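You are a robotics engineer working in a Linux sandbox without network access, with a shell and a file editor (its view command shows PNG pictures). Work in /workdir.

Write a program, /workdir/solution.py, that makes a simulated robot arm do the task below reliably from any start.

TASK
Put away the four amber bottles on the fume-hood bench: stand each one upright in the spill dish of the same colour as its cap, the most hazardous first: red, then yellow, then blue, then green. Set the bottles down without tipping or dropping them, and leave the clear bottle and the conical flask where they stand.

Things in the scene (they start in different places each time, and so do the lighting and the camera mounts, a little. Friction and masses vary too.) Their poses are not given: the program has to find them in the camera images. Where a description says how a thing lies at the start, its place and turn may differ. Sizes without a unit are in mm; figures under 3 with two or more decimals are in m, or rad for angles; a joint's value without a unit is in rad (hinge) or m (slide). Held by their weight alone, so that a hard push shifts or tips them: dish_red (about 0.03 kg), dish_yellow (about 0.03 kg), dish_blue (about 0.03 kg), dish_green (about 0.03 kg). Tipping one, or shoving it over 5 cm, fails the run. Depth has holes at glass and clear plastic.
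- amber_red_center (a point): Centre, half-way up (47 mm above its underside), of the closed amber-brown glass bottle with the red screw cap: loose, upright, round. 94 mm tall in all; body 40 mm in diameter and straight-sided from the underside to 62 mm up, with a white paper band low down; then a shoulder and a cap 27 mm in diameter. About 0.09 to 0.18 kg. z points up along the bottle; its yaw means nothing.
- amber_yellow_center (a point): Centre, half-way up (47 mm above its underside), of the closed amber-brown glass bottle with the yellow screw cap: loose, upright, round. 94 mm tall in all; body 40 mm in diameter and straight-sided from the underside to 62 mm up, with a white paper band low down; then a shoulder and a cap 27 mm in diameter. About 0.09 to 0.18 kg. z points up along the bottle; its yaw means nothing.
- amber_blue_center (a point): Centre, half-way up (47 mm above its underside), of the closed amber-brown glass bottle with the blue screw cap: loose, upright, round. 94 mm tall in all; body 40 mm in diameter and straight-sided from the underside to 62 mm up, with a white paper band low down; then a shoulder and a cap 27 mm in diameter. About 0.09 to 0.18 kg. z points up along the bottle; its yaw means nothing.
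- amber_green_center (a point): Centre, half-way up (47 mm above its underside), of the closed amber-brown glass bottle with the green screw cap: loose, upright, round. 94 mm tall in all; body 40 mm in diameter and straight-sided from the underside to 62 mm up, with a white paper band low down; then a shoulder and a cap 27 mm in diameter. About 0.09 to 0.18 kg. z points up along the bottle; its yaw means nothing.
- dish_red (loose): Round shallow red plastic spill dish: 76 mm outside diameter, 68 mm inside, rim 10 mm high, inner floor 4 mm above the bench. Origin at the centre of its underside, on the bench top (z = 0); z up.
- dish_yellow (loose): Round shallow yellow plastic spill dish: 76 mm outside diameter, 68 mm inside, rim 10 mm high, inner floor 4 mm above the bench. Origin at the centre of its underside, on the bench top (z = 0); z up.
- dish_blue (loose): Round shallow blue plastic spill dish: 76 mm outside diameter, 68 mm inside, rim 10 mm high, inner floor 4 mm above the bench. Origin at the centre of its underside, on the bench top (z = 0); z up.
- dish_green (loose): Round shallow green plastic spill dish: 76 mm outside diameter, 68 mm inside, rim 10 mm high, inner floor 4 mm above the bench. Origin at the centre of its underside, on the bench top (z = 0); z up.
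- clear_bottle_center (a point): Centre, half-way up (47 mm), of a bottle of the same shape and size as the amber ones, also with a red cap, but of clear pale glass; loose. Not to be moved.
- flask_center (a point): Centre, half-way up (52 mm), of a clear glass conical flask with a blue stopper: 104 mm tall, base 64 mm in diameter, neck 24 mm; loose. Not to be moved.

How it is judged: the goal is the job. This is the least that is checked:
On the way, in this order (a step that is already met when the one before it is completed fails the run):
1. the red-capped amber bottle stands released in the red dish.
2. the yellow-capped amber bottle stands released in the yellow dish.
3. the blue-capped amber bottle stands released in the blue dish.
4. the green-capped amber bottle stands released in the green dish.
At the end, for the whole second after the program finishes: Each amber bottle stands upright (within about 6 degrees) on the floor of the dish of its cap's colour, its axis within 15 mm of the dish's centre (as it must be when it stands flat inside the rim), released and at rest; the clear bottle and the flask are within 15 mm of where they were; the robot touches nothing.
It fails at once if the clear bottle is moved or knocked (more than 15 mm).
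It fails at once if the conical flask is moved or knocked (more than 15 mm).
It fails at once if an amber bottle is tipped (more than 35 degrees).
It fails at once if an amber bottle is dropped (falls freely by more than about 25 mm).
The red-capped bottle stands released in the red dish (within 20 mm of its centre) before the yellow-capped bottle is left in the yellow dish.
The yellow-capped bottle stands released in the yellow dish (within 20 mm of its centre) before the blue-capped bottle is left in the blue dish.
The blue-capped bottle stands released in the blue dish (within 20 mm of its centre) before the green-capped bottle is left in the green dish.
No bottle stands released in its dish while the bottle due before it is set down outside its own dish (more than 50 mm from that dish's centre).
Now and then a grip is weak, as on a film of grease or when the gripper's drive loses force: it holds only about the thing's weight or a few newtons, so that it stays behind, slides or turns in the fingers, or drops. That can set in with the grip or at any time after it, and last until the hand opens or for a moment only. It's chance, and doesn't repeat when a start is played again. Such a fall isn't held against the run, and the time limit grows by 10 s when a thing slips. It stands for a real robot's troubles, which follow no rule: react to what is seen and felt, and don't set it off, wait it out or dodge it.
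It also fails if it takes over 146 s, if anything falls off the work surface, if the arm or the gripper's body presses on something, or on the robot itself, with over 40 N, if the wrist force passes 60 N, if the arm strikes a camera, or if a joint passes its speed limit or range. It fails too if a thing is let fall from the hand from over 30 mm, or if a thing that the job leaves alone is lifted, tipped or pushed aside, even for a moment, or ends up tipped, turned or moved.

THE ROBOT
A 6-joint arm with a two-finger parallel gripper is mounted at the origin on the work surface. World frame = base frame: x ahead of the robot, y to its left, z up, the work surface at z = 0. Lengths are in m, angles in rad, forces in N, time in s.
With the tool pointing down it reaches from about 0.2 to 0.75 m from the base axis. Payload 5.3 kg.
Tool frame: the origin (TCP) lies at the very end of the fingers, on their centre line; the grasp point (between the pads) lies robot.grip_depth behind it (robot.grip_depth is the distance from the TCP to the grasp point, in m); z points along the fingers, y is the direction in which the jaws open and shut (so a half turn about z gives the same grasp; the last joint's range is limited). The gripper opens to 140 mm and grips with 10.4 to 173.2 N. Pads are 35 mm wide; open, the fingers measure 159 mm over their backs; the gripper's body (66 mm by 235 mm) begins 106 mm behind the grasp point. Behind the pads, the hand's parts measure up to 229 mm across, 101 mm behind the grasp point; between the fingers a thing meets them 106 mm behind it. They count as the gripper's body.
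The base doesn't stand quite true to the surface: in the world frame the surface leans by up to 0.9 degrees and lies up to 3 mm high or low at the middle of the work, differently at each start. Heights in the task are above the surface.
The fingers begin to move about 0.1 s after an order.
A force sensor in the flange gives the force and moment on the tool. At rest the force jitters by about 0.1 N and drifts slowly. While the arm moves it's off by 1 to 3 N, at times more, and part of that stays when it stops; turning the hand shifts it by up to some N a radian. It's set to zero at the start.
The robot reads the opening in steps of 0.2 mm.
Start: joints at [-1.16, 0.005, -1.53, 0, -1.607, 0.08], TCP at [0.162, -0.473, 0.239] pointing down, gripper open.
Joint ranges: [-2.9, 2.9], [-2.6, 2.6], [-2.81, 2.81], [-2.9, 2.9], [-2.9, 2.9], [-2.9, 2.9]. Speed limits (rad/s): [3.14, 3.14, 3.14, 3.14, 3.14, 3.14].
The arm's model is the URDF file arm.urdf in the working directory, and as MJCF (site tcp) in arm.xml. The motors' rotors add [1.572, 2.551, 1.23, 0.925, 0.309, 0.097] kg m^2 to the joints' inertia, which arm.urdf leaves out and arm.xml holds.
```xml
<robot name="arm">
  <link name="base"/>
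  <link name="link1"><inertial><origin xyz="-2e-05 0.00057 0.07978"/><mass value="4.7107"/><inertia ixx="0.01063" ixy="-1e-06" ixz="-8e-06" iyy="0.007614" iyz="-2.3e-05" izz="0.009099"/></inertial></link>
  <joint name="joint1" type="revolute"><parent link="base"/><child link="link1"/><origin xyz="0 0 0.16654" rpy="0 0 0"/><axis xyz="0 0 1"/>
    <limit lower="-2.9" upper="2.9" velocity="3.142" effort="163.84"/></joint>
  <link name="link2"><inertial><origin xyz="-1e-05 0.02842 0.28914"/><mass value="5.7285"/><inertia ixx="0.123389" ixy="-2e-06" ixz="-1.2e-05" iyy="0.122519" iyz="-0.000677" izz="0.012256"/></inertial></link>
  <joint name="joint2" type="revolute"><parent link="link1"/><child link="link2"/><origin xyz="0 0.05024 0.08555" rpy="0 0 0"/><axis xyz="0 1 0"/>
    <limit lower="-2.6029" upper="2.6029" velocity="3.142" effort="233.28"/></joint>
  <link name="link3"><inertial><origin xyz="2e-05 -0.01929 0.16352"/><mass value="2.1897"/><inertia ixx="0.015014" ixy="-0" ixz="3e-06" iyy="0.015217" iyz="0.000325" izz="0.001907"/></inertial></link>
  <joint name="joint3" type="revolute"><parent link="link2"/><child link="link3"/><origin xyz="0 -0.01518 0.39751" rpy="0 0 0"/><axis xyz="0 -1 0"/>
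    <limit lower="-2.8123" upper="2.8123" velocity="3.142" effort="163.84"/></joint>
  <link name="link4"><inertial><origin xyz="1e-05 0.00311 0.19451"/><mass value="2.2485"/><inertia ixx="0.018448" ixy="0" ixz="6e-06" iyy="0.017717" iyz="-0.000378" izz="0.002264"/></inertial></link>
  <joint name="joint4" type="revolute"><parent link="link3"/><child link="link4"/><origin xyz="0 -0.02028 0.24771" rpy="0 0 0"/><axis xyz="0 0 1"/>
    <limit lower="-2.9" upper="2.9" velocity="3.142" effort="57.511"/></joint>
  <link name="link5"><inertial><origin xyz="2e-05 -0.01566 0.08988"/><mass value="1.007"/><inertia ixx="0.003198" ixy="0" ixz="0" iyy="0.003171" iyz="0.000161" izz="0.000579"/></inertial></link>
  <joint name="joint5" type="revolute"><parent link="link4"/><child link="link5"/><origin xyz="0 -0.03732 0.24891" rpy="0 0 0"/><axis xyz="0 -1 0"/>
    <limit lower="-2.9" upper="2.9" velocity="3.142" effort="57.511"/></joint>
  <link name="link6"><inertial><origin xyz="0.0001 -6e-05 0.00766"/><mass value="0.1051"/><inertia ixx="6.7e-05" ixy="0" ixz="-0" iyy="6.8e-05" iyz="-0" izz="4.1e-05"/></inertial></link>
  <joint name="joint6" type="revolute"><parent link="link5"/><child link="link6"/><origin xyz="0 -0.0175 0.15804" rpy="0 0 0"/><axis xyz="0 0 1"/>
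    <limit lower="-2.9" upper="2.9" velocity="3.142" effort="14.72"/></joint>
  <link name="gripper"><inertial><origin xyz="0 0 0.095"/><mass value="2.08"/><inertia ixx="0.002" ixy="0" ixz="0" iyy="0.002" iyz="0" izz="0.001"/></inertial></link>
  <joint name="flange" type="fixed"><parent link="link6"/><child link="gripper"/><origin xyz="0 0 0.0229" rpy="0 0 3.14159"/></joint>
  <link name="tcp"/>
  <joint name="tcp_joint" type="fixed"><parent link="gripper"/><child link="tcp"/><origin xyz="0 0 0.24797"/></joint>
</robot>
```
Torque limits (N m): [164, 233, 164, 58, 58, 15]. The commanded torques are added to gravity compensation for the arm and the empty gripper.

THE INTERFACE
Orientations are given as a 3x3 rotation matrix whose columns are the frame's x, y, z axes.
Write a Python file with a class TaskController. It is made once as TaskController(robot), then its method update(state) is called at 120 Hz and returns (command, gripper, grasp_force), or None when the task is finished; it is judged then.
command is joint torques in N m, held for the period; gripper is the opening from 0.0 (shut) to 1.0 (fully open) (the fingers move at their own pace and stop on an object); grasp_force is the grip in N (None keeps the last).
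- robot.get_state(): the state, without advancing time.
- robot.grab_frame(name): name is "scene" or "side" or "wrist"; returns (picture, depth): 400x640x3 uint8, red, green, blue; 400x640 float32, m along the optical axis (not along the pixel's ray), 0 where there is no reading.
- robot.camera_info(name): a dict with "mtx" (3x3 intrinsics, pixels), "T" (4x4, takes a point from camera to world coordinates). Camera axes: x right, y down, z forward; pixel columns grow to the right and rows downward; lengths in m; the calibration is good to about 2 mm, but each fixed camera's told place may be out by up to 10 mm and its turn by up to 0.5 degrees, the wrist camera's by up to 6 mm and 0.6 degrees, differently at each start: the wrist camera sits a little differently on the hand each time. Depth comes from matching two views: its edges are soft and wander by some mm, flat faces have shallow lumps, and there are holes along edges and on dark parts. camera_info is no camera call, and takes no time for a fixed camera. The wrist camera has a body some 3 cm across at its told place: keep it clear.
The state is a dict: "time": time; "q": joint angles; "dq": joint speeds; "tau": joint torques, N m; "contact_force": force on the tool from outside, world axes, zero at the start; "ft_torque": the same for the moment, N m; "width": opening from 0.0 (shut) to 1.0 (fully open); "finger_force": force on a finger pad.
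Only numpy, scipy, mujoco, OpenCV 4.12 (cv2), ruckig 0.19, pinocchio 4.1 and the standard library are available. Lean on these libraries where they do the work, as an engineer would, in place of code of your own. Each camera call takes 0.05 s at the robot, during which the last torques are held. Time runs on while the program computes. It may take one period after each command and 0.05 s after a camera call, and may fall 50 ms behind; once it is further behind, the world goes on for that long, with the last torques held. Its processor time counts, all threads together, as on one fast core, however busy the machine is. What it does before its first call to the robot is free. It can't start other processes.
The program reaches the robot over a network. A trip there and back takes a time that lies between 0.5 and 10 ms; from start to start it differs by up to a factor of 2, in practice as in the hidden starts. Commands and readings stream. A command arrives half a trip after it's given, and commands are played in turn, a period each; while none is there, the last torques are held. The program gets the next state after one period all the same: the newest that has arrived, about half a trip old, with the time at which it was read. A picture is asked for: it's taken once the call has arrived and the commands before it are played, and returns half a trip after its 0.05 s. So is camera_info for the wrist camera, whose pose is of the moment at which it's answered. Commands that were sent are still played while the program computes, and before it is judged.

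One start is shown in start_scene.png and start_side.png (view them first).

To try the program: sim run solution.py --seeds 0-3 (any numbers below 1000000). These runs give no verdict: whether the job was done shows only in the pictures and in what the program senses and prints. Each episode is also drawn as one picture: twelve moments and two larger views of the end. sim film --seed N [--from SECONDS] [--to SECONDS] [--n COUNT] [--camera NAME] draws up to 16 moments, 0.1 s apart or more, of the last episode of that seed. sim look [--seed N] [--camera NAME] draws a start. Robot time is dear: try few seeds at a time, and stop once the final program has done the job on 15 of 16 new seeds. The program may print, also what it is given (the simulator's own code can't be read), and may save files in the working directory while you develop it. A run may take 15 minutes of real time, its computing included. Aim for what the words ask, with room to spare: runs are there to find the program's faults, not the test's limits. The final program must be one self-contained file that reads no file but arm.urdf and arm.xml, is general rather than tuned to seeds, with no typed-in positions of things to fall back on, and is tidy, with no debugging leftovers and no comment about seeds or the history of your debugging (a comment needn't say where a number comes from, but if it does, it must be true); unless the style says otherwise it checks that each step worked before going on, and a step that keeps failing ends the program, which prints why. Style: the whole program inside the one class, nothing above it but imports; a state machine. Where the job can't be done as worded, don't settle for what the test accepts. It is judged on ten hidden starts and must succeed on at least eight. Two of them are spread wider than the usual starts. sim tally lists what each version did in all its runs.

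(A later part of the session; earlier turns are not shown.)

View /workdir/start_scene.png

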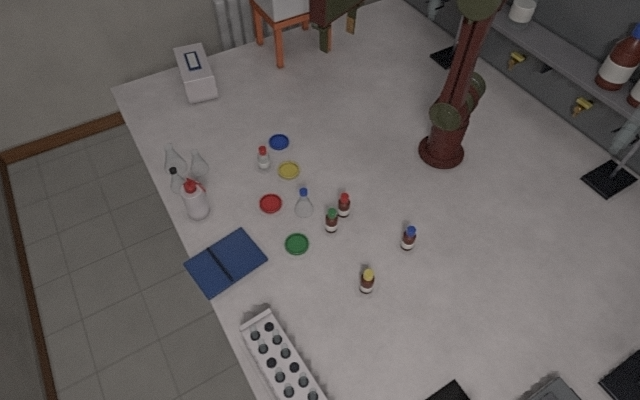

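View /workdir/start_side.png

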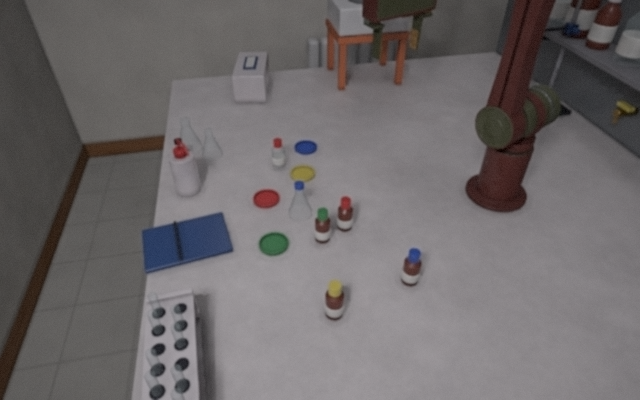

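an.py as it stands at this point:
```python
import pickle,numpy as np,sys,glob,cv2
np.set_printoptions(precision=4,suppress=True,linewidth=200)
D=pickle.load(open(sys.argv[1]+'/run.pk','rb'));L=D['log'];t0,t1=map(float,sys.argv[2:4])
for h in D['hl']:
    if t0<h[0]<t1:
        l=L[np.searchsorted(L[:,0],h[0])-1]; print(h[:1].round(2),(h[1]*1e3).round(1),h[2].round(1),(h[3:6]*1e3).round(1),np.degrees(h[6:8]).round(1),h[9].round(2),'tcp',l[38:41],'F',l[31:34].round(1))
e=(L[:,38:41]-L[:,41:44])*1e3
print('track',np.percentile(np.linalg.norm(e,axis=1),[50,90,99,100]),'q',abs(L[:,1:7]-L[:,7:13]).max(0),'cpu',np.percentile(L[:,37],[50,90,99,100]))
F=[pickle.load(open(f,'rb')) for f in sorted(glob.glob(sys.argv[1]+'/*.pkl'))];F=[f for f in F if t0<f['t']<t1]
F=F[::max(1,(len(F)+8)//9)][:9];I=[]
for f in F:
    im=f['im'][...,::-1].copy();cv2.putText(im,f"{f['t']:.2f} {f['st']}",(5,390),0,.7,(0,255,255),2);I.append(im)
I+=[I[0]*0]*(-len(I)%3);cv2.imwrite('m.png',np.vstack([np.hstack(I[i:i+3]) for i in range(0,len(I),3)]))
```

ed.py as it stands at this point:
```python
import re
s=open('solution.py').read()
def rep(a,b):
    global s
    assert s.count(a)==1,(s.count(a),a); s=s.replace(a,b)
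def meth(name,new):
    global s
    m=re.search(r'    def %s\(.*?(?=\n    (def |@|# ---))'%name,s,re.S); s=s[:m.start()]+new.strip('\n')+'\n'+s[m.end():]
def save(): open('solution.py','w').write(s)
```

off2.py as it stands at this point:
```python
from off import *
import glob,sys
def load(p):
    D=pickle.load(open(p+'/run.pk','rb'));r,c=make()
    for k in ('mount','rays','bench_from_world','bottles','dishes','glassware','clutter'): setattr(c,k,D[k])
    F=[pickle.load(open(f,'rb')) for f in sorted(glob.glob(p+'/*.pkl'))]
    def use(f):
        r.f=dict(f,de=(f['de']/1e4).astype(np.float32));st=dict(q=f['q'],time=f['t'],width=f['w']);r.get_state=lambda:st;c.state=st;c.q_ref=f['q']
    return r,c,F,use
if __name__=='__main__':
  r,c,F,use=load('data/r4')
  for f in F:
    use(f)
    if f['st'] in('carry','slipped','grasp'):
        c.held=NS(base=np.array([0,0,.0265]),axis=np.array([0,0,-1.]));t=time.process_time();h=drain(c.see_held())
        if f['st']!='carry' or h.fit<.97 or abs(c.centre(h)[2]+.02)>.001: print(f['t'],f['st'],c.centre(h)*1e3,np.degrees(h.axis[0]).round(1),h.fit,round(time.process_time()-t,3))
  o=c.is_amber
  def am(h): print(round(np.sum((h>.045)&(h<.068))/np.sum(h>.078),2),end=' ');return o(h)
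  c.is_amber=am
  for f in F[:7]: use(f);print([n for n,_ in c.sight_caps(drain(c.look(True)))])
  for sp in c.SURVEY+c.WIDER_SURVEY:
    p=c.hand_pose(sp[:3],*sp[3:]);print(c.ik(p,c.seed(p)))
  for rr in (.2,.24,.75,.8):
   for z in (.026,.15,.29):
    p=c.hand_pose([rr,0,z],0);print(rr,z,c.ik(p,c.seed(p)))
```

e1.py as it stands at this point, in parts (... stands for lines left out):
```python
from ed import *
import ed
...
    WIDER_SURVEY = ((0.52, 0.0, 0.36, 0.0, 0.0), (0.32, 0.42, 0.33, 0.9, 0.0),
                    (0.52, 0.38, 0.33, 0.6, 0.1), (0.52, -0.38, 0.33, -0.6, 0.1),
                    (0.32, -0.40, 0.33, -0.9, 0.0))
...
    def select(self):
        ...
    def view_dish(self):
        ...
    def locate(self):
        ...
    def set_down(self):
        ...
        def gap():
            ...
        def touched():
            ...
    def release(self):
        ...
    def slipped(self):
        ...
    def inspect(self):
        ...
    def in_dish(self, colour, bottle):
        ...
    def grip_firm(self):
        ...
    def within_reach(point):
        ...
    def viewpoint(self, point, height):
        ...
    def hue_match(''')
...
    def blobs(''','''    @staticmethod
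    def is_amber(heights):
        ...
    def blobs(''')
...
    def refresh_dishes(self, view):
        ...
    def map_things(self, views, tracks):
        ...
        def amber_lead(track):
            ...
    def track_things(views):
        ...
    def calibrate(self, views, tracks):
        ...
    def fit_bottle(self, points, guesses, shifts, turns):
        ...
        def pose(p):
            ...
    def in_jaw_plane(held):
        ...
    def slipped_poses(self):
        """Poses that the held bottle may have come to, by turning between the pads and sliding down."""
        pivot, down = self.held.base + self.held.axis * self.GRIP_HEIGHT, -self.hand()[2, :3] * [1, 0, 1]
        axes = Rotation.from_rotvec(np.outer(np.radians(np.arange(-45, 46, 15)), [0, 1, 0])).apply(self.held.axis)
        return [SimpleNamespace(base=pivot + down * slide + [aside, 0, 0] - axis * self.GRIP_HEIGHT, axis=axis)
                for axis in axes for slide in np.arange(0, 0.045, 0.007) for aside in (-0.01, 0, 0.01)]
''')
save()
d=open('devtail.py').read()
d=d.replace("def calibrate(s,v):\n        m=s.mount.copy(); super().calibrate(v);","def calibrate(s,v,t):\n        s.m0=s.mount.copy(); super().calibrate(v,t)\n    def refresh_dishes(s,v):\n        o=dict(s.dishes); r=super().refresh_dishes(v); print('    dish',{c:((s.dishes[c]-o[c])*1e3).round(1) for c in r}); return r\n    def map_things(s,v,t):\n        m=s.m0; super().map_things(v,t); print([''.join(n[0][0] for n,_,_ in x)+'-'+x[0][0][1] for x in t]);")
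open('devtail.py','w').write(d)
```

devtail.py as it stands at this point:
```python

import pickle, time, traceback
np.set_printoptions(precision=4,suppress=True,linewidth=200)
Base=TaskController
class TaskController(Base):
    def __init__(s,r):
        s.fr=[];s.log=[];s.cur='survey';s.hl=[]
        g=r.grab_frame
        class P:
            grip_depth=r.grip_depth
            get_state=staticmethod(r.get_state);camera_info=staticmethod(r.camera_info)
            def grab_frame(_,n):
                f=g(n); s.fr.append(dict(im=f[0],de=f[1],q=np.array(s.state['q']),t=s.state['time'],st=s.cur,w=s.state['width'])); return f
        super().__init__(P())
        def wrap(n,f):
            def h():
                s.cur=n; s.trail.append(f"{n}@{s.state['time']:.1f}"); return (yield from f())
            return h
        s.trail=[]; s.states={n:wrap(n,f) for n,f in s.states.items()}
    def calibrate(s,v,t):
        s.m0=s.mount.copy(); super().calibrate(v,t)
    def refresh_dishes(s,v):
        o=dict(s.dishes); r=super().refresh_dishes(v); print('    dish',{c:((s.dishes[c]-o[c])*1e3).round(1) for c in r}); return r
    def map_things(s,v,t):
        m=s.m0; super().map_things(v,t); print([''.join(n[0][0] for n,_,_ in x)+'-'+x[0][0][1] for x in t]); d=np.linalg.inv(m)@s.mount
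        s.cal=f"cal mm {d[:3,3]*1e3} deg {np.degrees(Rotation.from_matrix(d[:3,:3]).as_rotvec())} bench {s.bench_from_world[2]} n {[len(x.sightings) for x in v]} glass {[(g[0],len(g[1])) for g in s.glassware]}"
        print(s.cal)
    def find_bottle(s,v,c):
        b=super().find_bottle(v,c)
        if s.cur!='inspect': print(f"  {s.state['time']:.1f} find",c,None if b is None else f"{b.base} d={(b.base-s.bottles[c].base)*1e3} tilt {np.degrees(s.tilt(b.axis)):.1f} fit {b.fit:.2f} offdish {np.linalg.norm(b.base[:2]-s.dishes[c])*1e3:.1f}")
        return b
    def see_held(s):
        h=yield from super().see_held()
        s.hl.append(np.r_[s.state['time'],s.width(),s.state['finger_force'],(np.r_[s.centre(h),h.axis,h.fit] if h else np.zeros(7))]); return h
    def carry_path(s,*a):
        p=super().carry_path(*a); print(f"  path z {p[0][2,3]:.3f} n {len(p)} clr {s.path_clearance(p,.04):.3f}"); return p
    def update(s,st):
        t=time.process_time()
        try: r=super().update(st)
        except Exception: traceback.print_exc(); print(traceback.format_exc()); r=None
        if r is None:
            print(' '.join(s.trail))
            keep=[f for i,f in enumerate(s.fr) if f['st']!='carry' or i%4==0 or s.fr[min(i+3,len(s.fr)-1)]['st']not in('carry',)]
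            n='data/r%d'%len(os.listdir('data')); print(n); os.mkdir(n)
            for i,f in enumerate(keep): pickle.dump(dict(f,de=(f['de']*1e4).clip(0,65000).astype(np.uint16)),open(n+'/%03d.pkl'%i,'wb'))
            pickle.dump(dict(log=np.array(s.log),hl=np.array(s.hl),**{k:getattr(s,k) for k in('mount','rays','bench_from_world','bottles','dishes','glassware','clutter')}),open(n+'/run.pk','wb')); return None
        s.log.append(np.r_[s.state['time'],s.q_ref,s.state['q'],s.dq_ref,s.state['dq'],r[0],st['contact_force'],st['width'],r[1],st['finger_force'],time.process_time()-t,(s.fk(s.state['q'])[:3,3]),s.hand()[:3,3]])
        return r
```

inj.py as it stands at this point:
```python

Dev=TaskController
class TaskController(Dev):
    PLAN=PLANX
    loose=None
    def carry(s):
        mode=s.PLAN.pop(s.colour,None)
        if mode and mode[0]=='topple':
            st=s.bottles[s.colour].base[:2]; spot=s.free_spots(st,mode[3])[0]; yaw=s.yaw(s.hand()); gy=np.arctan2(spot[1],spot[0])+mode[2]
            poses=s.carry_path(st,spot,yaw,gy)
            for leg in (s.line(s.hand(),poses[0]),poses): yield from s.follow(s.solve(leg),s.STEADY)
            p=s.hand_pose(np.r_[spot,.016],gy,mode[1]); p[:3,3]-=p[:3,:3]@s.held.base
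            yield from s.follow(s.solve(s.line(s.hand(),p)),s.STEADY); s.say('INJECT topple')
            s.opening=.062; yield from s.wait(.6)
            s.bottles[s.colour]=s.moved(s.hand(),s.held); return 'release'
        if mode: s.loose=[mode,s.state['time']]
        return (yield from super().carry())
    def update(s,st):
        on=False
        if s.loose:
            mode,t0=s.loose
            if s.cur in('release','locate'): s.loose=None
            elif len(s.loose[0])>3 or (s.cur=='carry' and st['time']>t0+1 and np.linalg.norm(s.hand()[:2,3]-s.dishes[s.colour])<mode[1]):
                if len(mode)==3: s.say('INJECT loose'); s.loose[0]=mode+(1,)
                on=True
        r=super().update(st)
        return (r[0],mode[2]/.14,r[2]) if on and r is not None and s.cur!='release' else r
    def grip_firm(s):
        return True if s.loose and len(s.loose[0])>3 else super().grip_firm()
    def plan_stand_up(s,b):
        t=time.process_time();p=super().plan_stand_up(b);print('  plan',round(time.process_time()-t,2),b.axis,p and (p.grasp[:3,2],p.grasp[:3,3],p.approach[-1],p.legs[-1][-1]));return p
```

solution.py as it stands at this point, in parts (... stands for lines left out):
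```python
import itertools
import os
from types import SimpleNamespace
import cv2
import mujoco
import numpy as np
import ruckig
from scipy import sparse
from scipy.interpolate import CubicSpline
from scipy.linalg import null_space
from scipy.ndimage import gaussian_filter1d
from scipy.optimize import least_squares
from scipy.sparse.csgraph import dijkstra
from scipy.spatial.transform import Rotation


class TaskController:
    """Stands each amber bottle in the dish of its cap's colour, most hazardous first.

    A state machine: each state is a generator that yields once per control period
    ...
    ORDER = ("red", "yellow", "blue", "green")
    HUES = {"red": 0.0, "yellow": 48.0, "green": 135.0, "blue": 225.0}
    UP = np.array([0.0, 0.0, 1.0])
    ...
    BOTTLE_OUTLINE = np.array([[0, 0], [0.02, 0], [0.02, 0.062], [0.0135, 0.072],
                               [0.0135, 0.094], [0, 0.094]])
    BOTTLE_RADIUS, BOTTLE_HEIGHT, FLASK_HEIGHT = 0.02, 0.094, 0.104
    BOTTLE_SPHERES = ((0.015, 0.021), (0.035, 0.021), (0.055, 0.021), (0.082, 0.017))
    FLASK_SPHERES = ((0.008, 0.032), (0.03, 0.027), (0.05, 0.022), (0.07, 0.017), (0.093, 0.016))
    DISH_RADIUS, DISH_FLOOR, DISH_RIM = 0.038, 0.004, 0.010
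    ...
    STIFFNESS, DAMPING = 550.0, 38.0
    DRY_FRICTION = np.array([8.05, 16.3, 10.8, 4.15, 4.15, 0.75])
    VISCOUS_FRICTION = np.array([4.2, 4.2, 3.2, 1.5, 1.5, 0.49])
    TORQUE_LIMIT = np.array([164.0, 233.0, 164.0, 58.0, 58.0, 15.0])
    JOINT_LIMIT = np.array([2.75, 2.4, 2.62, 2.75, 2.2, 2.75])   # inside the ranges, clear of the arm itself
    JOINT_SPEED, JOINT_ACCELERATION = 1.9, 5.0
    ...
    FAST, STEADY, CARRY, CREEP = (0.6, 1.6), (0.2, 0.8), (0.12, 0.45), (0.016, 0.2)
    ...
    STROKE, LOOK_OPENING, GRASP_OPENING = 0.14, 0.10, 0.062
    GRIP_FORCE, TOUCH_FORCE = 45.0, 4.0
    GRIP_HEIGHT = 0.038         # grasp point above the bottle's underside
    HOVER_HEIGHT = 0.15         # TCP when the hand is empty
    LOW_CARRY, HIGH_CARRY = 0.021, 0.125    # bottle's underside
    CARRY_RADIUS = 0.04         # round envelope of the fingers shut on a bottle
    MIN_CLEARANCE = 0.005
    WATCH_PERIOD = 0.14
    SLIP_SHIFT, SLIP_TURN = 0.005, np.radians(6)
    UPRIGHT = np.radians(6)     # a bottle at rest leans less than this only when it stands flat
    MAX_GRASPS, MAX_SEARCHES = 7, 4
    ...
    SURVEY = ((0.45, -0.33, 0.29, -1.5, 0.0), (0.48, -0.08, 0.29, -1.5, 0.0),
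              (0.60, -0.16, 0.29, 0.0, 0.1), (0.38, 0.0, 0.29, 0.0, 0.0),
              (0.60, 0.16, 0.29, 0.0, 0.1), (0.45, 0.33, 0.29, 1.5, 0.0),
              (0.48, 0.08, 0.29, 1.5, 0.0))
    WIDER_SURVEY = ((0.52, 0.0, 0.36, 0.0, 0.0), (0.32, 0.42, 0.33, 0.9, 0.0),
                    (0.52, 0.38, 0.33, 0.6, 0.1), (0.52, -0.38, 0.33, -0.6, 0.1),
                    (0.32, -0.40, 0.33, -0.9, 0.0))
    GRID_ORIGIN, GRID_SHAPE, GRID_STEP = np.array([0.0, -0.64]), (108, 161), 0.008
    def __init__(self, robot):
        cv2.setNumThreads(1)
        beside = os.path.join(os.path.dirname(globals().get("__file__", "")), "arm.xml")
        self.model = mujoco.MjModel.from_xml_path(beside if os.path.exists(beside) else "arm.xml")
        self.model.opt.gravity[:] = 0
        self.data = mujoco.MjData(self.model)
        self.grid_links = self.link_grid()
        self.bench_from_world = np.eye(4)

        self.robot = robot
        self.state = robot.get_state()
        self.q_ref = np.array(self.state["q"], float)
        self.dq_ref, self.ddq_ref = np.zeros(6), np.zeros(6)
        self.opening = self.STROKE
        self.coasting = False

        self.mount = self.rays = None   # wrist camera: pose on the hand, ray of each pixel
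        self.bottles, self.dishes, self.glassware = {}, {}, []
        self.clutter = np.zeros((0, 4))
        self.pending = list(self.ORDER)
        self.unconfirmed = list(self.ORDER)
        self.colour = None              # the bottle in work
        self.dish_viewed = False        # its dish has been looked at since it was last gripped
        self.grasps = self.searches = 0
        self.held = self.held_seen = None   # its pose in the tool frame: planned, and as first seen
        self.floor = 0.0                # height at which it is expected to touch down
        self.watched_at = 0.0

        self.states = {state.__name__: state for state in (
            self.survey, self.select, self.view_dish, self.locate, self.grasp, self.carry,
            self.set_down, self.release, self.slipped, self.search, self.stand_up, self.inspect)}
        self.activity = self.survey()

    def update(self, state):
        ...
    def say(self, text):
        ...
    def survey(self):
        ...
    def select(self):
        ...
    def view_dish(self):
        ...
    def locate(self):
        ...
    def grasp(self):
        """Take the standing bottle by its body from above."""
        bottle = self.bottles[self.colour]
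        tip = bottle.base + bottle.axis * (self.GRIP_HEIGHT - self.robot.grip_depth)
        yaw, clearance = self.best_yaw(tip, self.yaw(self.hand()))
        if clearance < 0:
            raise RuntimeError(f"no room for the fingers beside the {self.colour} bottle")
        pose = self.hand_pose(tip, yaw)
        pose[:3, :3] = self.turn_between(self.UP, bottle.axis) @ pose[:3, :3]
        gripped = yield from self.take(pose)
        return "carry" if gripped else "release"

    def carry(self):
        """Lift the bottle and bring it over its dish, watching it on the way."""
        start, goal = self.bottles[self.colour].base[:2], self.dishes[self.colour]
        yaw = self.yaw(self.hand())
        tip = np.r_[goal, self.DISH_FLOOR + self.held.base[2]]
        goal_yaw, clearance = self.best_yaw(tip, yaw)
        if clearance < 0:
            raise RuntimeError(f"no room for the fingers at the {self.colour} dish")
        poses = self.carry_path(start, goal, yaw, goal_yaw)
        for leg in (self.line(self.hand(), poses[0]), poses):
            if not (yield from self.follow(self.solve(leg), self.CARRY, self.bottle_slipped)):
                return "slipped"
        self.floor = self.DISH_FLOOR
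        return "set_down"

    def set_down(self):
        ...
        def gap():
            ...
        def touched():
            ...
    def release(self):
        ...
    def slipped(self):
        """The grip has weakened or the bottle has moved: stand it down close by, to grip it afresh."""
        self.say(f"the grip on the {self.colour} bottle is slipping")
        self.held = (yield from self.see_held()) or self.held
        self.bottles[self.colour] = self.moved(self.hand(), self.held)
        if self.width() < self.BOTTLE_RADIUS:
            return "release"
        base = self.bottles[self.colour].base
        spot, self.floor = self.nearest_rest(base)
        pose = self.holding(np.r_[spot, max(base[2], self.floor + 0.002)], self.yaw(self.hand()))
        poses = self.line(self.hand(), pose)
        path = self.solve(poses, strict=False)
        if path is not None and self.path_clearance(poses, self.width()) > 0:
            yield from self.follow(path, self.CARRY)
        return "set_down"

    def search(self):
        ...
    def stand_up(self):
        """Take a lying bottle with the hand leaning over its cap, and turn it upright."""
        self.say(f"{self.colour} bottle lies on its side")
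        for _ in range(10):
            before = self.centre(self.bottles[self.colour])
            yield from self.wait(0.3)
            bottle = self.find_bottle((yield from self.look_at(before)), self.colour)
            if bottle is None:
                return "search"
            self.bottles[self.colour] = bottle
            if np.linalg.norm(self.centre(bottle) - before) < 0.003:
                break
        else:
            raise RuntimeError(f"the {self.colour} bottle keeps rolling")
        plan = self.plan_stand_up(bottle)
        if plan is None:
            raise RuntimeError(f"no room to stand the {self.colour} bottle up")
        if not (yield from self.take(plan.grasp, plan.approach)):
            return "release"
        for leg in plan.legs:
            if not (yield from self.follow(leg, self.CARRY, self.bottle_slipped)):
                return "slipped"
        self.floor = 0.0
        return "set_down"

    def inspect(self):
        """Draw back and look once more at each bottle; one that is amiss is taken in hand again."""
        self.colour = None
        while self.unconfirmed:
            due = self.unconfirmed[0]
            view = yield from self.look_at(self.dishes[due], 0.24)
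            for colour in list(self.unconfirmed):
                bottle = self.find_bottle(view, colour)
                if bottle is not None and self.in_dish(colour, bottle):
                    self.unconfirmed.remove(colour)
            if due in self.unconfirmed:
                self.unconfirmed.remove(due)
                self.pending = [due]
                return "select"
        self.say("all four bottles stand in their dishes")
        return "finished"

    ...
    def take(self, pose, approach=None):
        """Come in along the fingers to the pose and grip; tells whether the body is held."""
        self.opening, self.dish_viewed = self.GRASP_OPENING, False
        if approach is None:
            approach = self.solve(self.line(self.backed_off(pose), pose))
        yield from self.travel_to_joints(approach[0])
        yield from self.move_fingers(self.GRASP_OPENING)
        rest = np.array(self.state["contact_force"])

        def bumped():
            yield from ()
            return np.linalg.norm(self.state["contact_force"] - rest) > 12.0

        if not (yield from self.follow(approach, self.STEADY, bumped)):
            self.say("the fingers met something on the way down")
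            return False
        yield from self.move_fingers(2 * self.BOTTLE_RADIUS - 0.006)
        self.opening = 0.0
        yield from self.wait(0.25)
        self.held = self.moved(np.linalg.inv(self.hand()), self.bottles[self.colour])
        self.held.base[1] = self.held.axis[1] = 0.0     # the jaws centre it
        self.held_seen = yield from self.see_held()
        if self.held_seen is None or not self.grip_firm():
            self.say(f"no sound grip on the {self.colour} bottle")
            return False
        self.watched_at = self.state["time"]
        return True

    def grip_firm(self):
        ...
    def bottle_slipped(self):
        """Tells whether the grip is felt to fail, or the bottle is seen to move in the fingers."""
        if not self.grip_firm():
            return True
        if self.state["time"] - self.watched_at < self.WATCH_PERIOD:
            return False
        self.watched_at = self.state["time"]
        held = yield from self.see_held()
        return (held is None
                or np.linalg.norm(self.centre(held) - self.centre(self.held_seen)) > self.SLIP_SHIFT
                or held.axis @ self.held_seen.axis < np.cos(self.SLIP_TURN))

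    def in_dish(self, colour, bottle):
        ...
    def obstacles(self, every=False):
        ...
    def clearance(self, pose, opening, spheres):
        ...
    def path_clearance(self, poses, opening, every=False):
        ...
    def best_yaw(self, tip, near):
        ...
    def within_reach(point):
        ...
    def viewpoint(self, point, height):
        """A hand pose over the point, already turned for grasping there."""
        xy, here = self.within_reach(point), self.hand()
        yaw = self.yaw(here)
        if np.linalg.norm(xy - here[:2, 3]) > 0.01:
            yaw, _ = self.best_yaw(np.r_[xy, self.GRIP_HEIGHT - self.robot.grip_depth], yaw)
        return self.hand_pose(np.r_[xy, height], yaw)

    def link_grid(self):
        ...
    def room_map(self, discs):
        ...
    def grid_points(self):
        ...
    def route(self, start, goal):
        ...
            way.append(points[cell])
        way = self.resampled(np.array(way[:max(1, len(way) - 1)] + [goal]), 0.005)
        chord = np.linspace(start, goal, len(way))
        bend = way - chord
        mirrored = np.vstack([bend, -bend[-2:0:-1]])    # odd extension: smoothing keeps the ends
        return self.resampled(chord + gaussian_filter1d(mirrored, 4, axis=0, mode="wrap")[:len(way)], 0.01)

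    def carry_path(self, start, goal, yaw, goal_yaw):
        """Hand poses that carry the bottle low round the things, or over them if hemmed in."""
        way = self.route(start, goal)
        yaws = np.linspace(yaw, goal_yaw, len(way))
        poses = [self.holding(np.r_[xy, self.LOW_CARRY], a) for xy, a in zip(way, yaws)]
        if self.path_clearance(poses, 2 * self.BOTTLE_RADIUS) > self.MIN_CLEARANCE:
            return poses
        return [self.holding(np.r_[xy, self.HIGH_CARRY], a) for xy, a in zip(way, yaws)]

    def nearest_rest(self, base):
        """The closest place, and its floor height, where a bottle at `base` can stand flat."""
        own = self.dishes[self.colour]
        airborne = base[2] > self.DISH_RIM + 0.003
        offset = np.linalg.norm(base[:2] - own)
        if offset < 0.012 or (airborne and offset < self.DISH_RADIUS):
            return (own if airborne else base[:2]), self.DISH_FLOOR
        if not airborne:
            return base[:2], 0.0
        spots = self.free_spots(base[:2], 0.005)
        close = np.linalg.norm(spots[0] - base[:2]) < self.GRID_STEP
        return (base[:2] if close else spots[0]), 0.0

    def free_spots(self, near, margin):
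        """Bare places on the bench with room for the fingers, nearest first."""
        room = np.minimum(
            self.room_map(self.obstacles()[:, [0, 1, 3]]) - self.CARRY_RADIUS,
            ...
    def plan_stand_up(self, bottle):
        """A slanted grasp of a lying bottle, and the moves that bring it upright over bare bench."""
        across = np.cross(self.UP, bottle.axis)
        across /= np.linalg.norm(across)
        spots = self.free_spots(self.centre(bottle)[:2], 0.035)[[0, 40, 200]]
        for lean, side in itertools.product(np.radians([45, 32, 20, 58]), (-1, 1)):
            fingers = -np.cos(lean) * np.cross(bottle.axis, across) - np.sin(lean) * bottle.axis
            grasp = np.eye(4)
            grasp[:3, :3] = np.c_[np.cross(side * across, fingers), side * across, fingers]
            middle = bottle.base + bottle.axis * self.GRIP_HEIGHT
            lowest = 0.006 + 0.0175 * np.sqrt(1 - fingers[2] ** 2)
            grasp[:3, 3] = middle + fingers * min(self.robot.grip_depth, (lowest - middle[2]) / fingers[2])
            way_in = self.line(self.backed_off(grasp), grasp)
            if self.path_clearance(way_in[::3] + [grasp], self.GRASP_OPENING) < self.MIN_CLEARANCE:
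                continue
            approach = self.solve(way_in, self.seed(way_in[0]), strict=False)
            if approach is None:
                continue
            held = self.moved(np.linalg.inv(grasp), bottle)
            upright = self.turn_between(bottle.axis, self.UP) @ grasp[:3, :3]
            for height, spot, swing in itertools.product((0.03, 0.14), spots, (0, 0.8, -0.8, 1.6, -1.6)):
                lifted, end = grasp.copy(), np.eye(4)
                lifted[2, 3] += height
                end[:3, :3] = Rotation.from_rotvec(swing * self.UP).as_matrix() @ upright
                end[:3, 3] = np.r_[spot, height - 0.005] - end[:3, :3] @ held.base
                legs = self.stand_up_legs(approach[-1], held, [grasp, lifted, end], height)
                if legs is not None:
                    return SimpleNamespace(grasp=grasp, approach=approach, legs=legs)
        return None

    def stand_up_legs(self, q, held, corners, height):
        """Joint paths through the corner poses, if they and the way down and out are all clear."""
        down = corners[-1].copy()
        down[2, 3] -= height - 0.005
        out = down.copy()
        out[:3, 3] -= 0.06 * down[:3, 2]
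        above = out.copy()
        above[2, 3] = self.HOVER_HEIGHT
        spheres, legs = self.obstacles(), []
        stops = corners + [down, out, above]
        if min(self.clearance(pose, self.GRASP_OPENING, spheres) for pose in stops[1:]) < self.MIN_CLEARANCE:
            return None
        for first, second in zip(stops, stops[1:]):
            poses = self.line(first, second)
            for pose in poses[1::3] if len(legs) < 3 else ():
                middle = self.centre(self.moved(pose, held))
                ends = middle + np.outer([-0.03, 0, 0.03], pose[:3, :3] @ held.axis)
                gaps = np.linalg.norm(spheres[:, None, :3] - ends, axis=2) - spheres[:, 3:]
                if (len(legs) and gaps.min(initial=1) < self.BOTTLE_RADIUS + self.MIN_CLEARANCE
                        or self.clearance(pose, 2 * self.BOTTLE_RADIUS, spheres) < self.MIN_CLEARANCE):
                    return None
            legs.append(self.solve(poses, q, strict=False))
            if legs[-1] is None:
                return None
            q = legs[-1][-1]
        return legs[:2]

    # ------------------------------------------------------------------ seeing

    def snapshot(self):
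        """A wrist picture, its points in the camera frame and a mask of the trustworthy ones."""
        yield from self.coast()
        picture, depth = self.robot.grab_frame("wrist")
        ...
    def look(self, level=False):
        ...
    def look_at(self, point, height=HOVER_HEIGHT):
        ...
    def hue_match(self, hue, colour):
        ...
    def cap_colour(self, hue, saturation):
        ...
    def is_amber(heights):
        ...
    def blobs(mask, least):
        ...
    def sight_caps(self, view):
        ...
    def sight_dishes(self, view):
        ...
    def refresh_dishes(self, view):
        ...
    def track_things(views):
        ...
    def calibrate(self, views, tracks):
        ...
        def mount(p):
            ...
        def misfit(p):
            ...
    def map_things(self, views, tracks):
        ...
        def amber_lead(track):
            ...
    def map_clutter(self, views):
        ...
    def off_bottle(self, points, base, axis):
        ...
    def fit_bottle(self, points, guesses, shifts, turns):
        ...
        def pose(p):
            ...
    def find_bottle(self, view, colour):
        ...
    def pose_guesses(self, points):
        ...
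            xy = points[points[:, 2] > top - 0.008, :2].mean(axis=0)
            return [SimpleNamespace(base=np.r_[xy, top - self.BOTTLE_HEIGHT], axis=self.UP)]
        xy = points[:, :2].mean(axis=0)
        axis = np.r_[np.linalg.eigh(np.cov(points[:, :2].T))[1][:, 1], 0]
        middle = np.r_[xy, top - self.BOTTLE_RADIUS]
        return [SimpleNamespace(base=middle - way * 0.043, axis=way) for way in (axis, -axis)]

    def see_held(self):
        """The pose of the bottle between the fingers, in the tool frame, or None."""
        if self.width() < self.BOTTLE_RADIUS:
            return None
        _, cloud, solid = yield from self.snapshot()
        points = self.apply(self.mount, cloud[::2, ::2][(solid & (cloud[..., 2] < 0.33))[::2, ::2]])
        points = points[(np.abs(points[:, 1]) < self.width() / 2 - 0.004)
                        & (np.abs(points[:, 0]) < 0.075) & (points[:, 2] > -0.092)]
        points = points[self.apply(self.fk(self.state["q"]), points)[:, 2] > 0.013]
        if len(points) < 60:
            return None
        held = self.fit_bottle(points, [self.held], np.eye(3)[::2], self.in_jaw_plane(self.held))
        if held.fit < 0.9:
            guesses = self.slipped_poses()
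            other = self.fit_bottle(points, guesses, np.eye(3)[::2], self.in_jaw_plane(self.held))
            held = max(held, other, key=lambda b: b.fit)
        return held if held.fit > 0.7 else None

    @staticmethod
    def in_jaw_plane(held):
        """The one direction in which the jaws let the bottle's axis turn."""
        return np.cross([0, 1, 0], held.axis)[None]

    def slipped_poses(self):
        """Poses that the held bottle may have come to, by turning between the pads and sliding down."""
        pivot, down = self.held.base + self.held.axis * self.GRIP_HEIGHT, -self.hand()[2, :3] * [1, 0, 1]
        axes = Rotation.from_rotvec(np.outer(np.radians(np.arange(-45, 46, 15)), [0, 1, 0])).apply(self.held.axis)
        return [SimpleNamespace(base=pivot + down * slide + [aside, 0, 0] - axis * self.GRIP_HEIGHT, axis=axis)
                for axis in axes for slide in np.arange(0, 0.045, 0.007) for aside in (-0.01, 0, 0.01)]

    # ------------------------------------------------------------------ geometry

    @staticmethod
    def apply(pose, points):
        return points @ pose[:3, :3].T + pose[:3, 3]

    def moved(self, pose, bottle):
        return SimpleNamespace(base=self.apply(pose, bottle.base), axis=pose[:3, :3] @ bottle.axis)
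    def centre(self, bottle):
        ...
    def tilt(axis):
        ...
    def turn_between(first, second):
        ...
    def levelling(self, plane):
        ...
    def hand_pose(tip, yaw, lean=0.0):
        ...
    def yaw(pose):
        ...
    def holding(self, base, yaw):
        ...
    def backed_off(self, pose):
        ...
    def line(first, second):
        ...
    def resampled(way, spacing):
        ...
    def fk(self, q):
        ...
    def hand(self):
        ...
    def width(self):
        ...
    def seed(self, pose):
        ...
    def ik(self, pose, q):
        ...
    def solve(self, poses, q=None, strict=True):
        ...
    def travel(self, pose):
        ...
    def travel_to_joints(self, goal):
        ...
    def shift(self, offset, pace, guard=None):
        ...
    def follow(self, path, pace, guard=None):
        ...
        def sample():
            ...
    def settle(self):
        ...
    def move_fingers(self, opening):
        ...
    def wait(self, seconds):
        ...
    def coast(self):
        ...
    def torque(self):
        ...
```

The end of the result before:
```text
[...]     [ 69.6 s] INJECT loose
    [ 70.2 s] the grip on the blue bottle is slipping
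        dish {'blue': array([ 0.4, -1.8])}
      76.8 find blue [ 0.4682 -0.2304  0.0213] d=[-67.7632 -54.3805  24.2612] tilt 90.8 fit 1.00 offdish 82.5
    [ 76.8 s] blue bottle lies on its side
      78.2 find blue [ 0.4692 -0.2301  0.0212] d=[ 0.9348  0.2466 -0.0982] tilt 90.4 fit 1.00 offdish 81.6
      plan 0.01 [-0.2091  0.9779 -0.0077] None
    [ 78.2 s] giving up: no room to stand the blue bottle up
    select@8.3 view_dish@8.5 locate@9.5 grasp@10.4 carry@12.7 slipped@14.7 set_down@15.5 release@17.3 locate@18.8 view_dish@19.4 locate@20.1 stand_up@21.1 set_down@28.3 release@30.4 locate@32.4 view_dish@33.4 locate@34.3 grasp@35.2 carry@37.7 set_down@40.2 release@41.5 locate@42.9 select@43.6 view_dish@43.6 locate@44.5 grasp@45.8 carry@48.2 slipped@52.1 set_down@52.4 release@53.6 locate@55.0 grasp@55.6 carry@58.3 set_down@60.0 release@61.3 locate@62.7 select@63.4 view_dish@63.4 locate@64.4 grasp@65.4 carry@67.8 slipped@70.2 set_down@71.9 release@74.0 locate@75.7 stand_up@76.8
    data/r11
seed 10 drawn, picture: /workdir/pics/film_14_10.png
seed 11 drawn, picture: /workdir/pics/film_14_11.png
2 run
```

```bash
cd /workdir; python an.py data/r12 34.7 40; python an.py data/r12 43 45; python an.py data/r11 14 18;  python an.py data/r11 69.5 79; sim film --seed 11 --from 69.7 --to 75.5 --n 16 --camera wrist;  sim film --seed 11 --from 14.3 --to 18.5 --n 16 --camera wrist; ls -t pics | head -3
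```

View /workdir/m.png

```text
[34.83] 39.1 45.0 [  0.4   0.  -19.6] [-0.1  0. ] 1.0 tcp [0.6206 0.2981 0.0462] F [ 6.5 -1.2 -1.8]
[34.98] 39.8 0.9 [  0.6   0.  -19.7] [-0.2  0. ] 1.0 tcp [0.609  0.3104 0.0465] F [ 5.8 -1.3 -1.1]
[35.12] 40.3 0.0 [ -1.6   0.  -10.6] [0.6 0. ] 1.0 tcp [0.5978 0.3233 0.0465] F [ 5.6 -1.5 -1.3]
[35.41] 40.3 0.1 [-7.9  0.  -9.8] [4.6 0. ] 1.0 tcp [0.5892 0.3369 0.047 ] F [ 6.3 -2.1 -0.4]
track [0.6786 1.245  1.7956 3.3319] q [0.0018 0.0052 0.0044 0.0029 0.0067 0.0041] cpu [0.     0.     0.0184 0.135 ]
[44.12] 39.6 16.6 [ 6.9  0.  -7.8] [40.5  0. ] 1.0 tcp [0.6123 0.2622 0.0194] F [-0.2  0.8  1.7]
track [0.6786 1.245  1.7956 3.3319] q [0.0018 0.0052 0.0044 0.0029 0.0067 0.0041] cpu [0.     0.     0.0184 0.135 ]
[14.08] 39.1 45.0 [ -0.5   0.  -20.4] [-0.2  0. ] 1.0 tcp [0.5868 0.1177 0.0477] F [ 1.4  7.3 -0.4]
[14.22] 39.1 45.0 [ -0.4   0.  -20.4] [-0.2  0. ] 1.0 tcp [0.5989 0.1057 0.0478] F [ 0.3  5.8 -1.6]
[14.36] 39.8 6.5 [ -0.3   0.  -20.4] [-0.1  0. ] 1.0 tcp [0.6115 0.0943 0.0478] F [ 0.9  6.3 -1.6]
[14.5] 40.3 0.1 [  1.6   0.  -11.2] [6.4 0. ] 1.0 tcp [0.6257 0.085  0.0479] F [ 1.1  6.  -0.5]
[14.79] 40.3 0.0 [0. 0. 0.] [0. 0.] 0.0 tcp [0.6406 0.0781 0.048 ] F [ 1.   5.9 -0.3]
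track [0.6874 1.1998 1.9814 3.5799] q [0.0016 0.0053 0.0056 0.0018 0.0054 0.0044] cpu [0.     0.     0.0171 0.117 ]
[69.55] 39.1 45.0 [  0.1   0.  -20.1] [-0.5  0. ] 1.0 tcp [ 0.5514 -0.3108  0.0462] F [ 1.7  6.2 -1.9]
[69.69] 39.1 45.0 [  0.1   0.  -20.1] [-0.4  0. ] 0.99 tcp [ 0.5515 -0.2938  0.0464] F [ 1.5  4.2 -1.4]
[69.83] 39.8 0.9 [  0.2   0.  -20.1] [-0.5  0. ] 1.0 tcp [ 0.5514 -0.2767  0.0464] F [ 1.1  5.4 -2.5]
[69.98] 40.3 1.0 [  1.4   0.  -10.3] [14.4  0. ] 1.0 tcp [ 0.5509 -0.2597  0.0467] F [ 1.4  4.7 -0.6]
[70.25] 40.3 0.5 [ 22.6   0.  -26.7] [-35.8   0. ] 0.94 tcp [ 0.5498 -0.2458  0.047 ] F [ 1.   5.6 -0.8]
track [0.6874 1.1998 1.9814 3.5799] q [0.0016 0.0053 0.0056 0.0018 0.0054 0.0044] cpu [0.     0.     0.0171 0.117 ]
picture: /workdir/pics/part_1_11.png
picture: /workdir/pics/part_2_11.png
part_2_11.png
part_1_11.png
film_14_11.png
```

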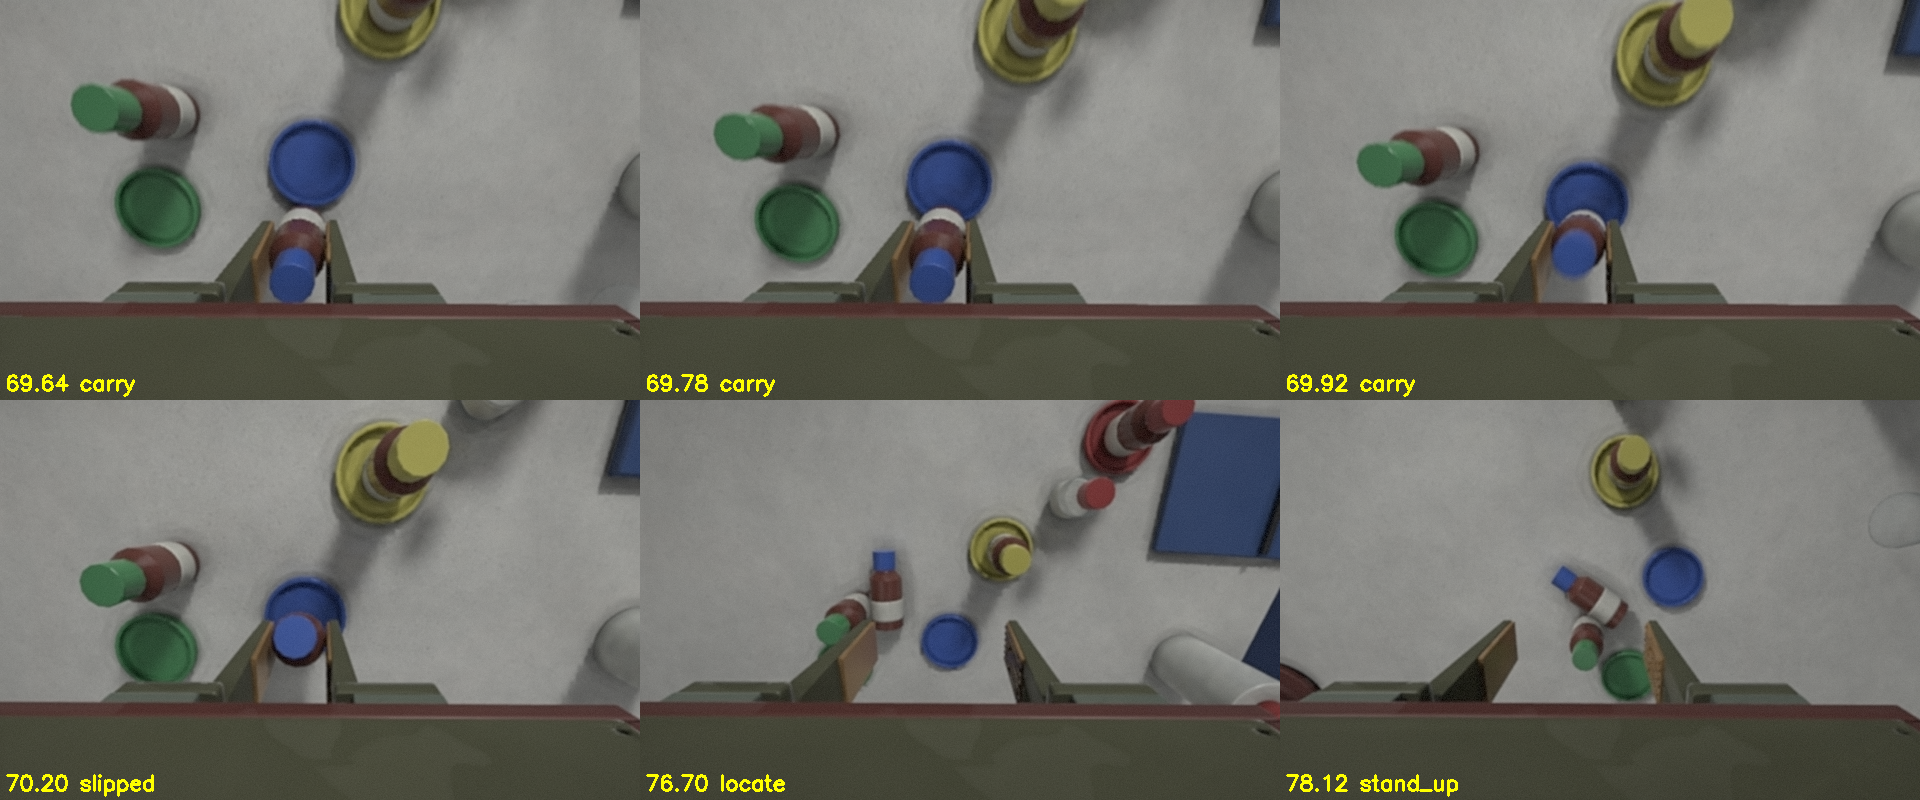

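```bash
cd /workdir; cat > e3.py <<'E'
from ed import *
import ed
meth('best_yaw','''
    def best_yaw(self, tip, near, heading):
        """The yaw that leaves the fingers most room at the tip, and that room.

        Where there is plenty, the jaws line up with the heading, so that the fingers steady
        the bottle fore and aft, and the hand turns little from `near`.
        """
        spheres = self.obstacles()
        spheres = spheres[np.linalg.norm(spheres[:, :2] - tip[:2], axis=1) < 0.2]
        yaws = np.arctan2(tip[1], tip[0]) + np.linspace(-2.3, 2.3, 47)
        gaps = np.array([self.clearance(self.hand_pose(tip, yaw), self.GRASP_OPENING, spheres)
                         for yaw in yaws])
        askew = np.abs(np.cos(yaws - np.arctan2(heading[1], heading[0])))
        best = np.argmax(np.minimum(gaps, 0.028) - 0.002 * np.abs(yaws - near) - 0.008 * askew)
        return yaws[best], gaps[best]

    def heading(self):
        return self.dishes[self.colour] - self.bottles[self.colour].base[:2]
''')
rep("self.best_yaw(tip, self.yaw(self.hand()))","self.best_yaw(tip, self.yaw(self.hand()), self.heading())")
rep('''            yaw, _ = self.best_yaw(np.r_[xy, self.GRIP_HEIGHT - self.robot.grip_depth], yaw)
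''','''            tip = np.r_[xy, self.GRIP_HEIGHT - self.robot.grip_depth]
            yaw, _ = self.best_yaw(tip, yaw, self.heading())
''')
rep('''        self.colour = None
        while self.unc''','''        while self.unc''')
a=ed.s.index("        start, goal = self.bottles[self.colour].base[:2], self");b=ed.s.index("        for leg in (self.line(self.hand(), poses[0])")
ed.s=ed.s[:a]+'''        way = self.route(self.bottles[self.colour].base[:2], self.dishes[self.colour])
        yaw = self.yaw(self.hand())
        tip = np.r_[way[-1], self.DISH_FLOOR + self.held.base[2]]
        goal_yaw, clearance = self.best_yaw(tip, yaw, way[-1] - way[-7:][0])
        if clearance < 0:
            raise RuntimeError(f"no room for the fingers at the {self.colour} dish")
        poses = self.carry_path(way, yaw, goal_yaw)
'''+ed.s[b:]
rep("def carry_path(self, start, goal, yaw, goal_yaw)","def carry_path(self, way, yaw, goal_yaw)")
rep('''        way = self.route(start, goal)
        yaws = np.linspace(yaw, goal_yaw, len(way))
''','''        yaws = yaw + (goal_yaw - yaw) * np.sin(np.linspace(0, np.pi / 2, len(way)))
''')
meth('nearest_rest','''
    def nearest_rest(self, base):
        """The closest place, and its floor height, where a bottle at `base` can stand flat."""
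        own = self.dishes[self.colour]
        offset = np.linalg.norm(base[:2] - own)
        if offset < self.DISH_RADIUS:
            return own + (base[:2] - own) * 0.007 / max(offset, 0.007), self.DISH_FLOOR
        spot = self.free_spots(base[:2], 0.005)[0]
        if base[2] < self.DISH_RIM - 0.003 or np.linalg.norm(spot - base[:2]) < self.GRID_STEP:
            return base[:2], 0.0
        return spot, 0.0
''')
rep('''        for lean, side in itertools.product(np.radians([45, 32, 20, 58]), (-1, 1)):
''','''        for (opening, margin), along, lean, side in itertools.product(
                ((self.GRASP_OPENING, self.MIN_CLEARANCE), (0.05, 0.001)), (self.GRIP_HEIGHT, 0.055, 0.022),
                np.radians([45, 32, 58, 20]), (-1, 1)):
''')
rep("middle = bottle.base + bottle.axis * self.GRIP_HEIGHT","middle = bottle.base + bottle.axis * along")
rep("[grasp], self.GRASP_OPENING) < self.MIN_CLEARANCE","[grasp], opening) < margin")
rep("SimpleNamespace(grasp=grasp, approach=approach, legs=legs)","SimpleNamespace(approach=approach, opening=opening, legs=legs)")
rep("self.take(plan.grasp, plan.approach)","self.take(plan.approach, plan.opening)")
rep('''        gripped = yield from self.take(pose)
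''','''        way_in = self.line(self.backed_off(pose), pose)
        gripped = yield from self.take(self.solve(way_in, self.seed(way_in[0])), self.GRASP_OPENING)
''')
a=ed.s.index("    def take(");b=ed.s.index("        rest = np.array(self.state")
ed.s=ed.s[:a]+'''    def take(self, approach, opening):
        """Come in along the joint path and grip; tells whether the bottle is soundly held."""
        self.opening, self.dish_viewed = opening, False
        yield from self.travel_to_joints(approach[0])
        yield from self.move_fingers(opening)
'''+ed.s[b:]
meth('stand_up_legs','''
    def stand_up_legs(self, q, held, corners, height):
        """Joint paths to lift and to turn the bottle, if they and the way down and out are clear."""
        grasp, lifted, end = corners
        down = end.copy()
        down[2, 3] -= height - 0.005
        out = down.copy()
        out[:3, 3] -= 0.06 * down[:3, 2]
        above = out.copy()
        above[2, 3] = self.HOVER_HEIGHT
        spheres, stops = self.obstacles(), [grasp, lifted, end, down, out, above]
        if min(self.clearance(pose, self.GRASP_OPENING, spheres) for pose in stops[2:]) < 2 * self.MIN_CLEARANCE:
            return None
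        lines = [self.line(first, second) for first, second in zip(stops, stops[1:])]
        if min(self.clearance(pose, 2 * self.BOTTLE_RADIUS, spheres)
               for pose in lines[0][::2] + lines[1][::2]) < self.MIN_CLEARANCE:
            return None
        core = np.array([held.base + held.axis * height for height, _ in self.BOTTLE_SPHERES])
        swept = np.vstack([self.apply(pose, core) for pose in lines[1]])
        if (cdist(spheres[:, :3], swept) - spheres[:, 3:]).min() < self.BOTTLE_RADIUS + self.MIN_CLEARANCE:
            return None
        legs = []
        for poses in lines:
            legs.append(self.solve(poses, legs[-1][-1] if legs else q, strict=False))
            if legs[-1] is None:
                return None
        return legs[:2]
''')
rep("from scipy.spatial.transform","from scipy.spatial.distance import cdist\nfrom scipy.spatial.transform")
rep('''        if held.fit < 0.9:
            guesses = self.slipped_poses()
            other = self.fit_bottle(points, guesses, np.eye(3)[::2], self.in_jaw_plane(self.held))
            held = max(held, other, key=lambda b: b.fit)
        return held if held.fit > 0.7 else None
''','''        if held.fit < 0.97 and thorough:
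            fits = [self.fit_bottle(points, guesses, np.eye(3)[::2], self.in_jaw_plane(guesses[0]))
                    for guesses in self.slipped_poses()]
            held = max([held] + fits, key=lambda b: b.fit)
        return held if held.fit > 0.8 else None
''')
rep("    def see_held(self):","    def see_held(self, thorough=True):")
rep("held = yield from self.see_held()\n        return (held","held = yield from self.see_held(thorough=False)\n        return (held")
meth('slipped_poses','''
    def slipped_poses(self):
        """Poses that the held bottle may have turned and slid to: one list for each turn."""
        pivot = self.held.base + self.held.axis * self.GRIP_HEIGHT
        down = -self.hand()[2, :3] * [1, 0, 1]
        turns = Rotation.from_rotvec(np.outer(np.radians([-40, -20, 0, 20, 40]), [0, 1, 0]))
        return [[SimpleNamespace(base=pivot + down * slide + [aside, 0, 0] - axis * self.GRIP_HEIGHT, axis=axis)
                 for slide in np.arange(0, 0.045, 0.007) for aside in (-0.02, -0.01, 0, 0.01, 0.02)]
                for axis in turns.apply(self.held.axis)]
''')
save()
d=open('devtail.py').read().replace("def see_held(s):\n        h=yield from super().see_held()","def see_held(s,**k):\n        h=yield from super().see_held(**k)");open('devtail.py','w').write(d)
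d=open('inj.py').read().replace("s.carry_path(st,spot,yaw,gy)","s.carry_path(s.route(st,spot),yaw,gy)").replace("(p.grasp[:3,2],p.grasp[:3,3],","(p.opening,");open('inj.py','w').write(d)
E
python e3.py; cat > off4.py <<'E'
from off2 import *
for p in ('r4','r11','r12'):
  r,c,F,use=load('data/'+p)
  for f in F:
    use(f)
    if f['st'] in('slipped',):
        c.held=NS(base=np.array([0,0,.0265]),axis=np.array([0,0,-1.]));t=time.process_time();h=drain(c.see_held())
        print(f['t'],h and (c.centre(h)*1e3,np.degrees(np.arcsin(h.axis[0])).round(1),h.fit),round(time.process_time()-t,3))
r,c,F,use=load('data/r11');c.colour='blue';t=time.time();p=c.plan_stand_up(c.bottles['blue']);print(p and (p.opening,c.fk(p.approach[-1])),time.time()-t)
# feasibility of the stand-up over random lying poses
rng=np.random.default_rng(0)
for p in ('r5','r6','r9','r12'):
  r,c,F,use=load('data/'+p);c.colour='green';ok=[];T=[]
  while len(ok)<25:
    a=rng.uniform(0,6.28);ax=np.r_[np.cos(a),np.sin(a),0];m=np.r_[rng.uniform(.35,.7),rng.uniform(-.4,.4),.02];S=c.obstacles()
    if min((np.linalg.norm(S[:,:3]-(m+ax*k),axis=1)-S[:,3]).min() for k in(-.03,0,.03))<.02 or np.hypot(*m[:2])>.75: continue
    b=NS(base=m-ax*.047,axis=ax);c.bottles['green']=b;t=time.time();ok.append(c.plan_stand_up(b) is not None);T.append(time.time()-t)
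  print(p,np.mean(ok),max(T))
E
python off4.py
```

```text
23.6667 (array([ 0.2868,  0.    , -3.6956]), np.float64(0.0), np.float64(1.0)) 0.13
45.8667 (array([ 0.3261,  0.    , -3.3443]), np.float64(0.1), np.float64(0.995260663507109)) 0.114
66.6333 (array([  0.2357,   0.    , -20.0828]), np.float64(0.1), np.float64(1.0)) 0.015
14.7417 None 0.246
52.1167 (array([  1.1376,   0.    , -10.5803]), np.float64(-0.3), np.float64(0.9957805907172996)) 0.03
70.2 (array([ 3.9717,  0.    , -8.6877]), np.float64(26.5), np.float64(0.9942857142857143)) 0.203
15.55 (array([4.7214, 0.    , 0.9035]), np.float64(0.3), np.float64(1.0)) 0.198
35.3583 (array([-7.8179,  0.    , -9.827 ]), np.float64(4.3), np.float64(1.0)) 0.029
78.3083 (array([ 0.2656,  0.    , -8.1009]), np.float64(-1.1), np.float64(0.9921568627450981)) 0.04
84.4083 (array([  0.1118,   0.    , -15.935 ]), np.float64(2.1), np.float64(1.0)) 0.034
94.1083 (array([5.4072, 0.    , 0.8978]), np.float64(-0.2), np.float64(1.0)) 0.188
None 0.24164915084838867
r5 0.72 1.783782958984375
r6 0.64 0.5798475742340088
r9 0.76 0.2227306365966797
r12 0.56 0.8293726444244385
```

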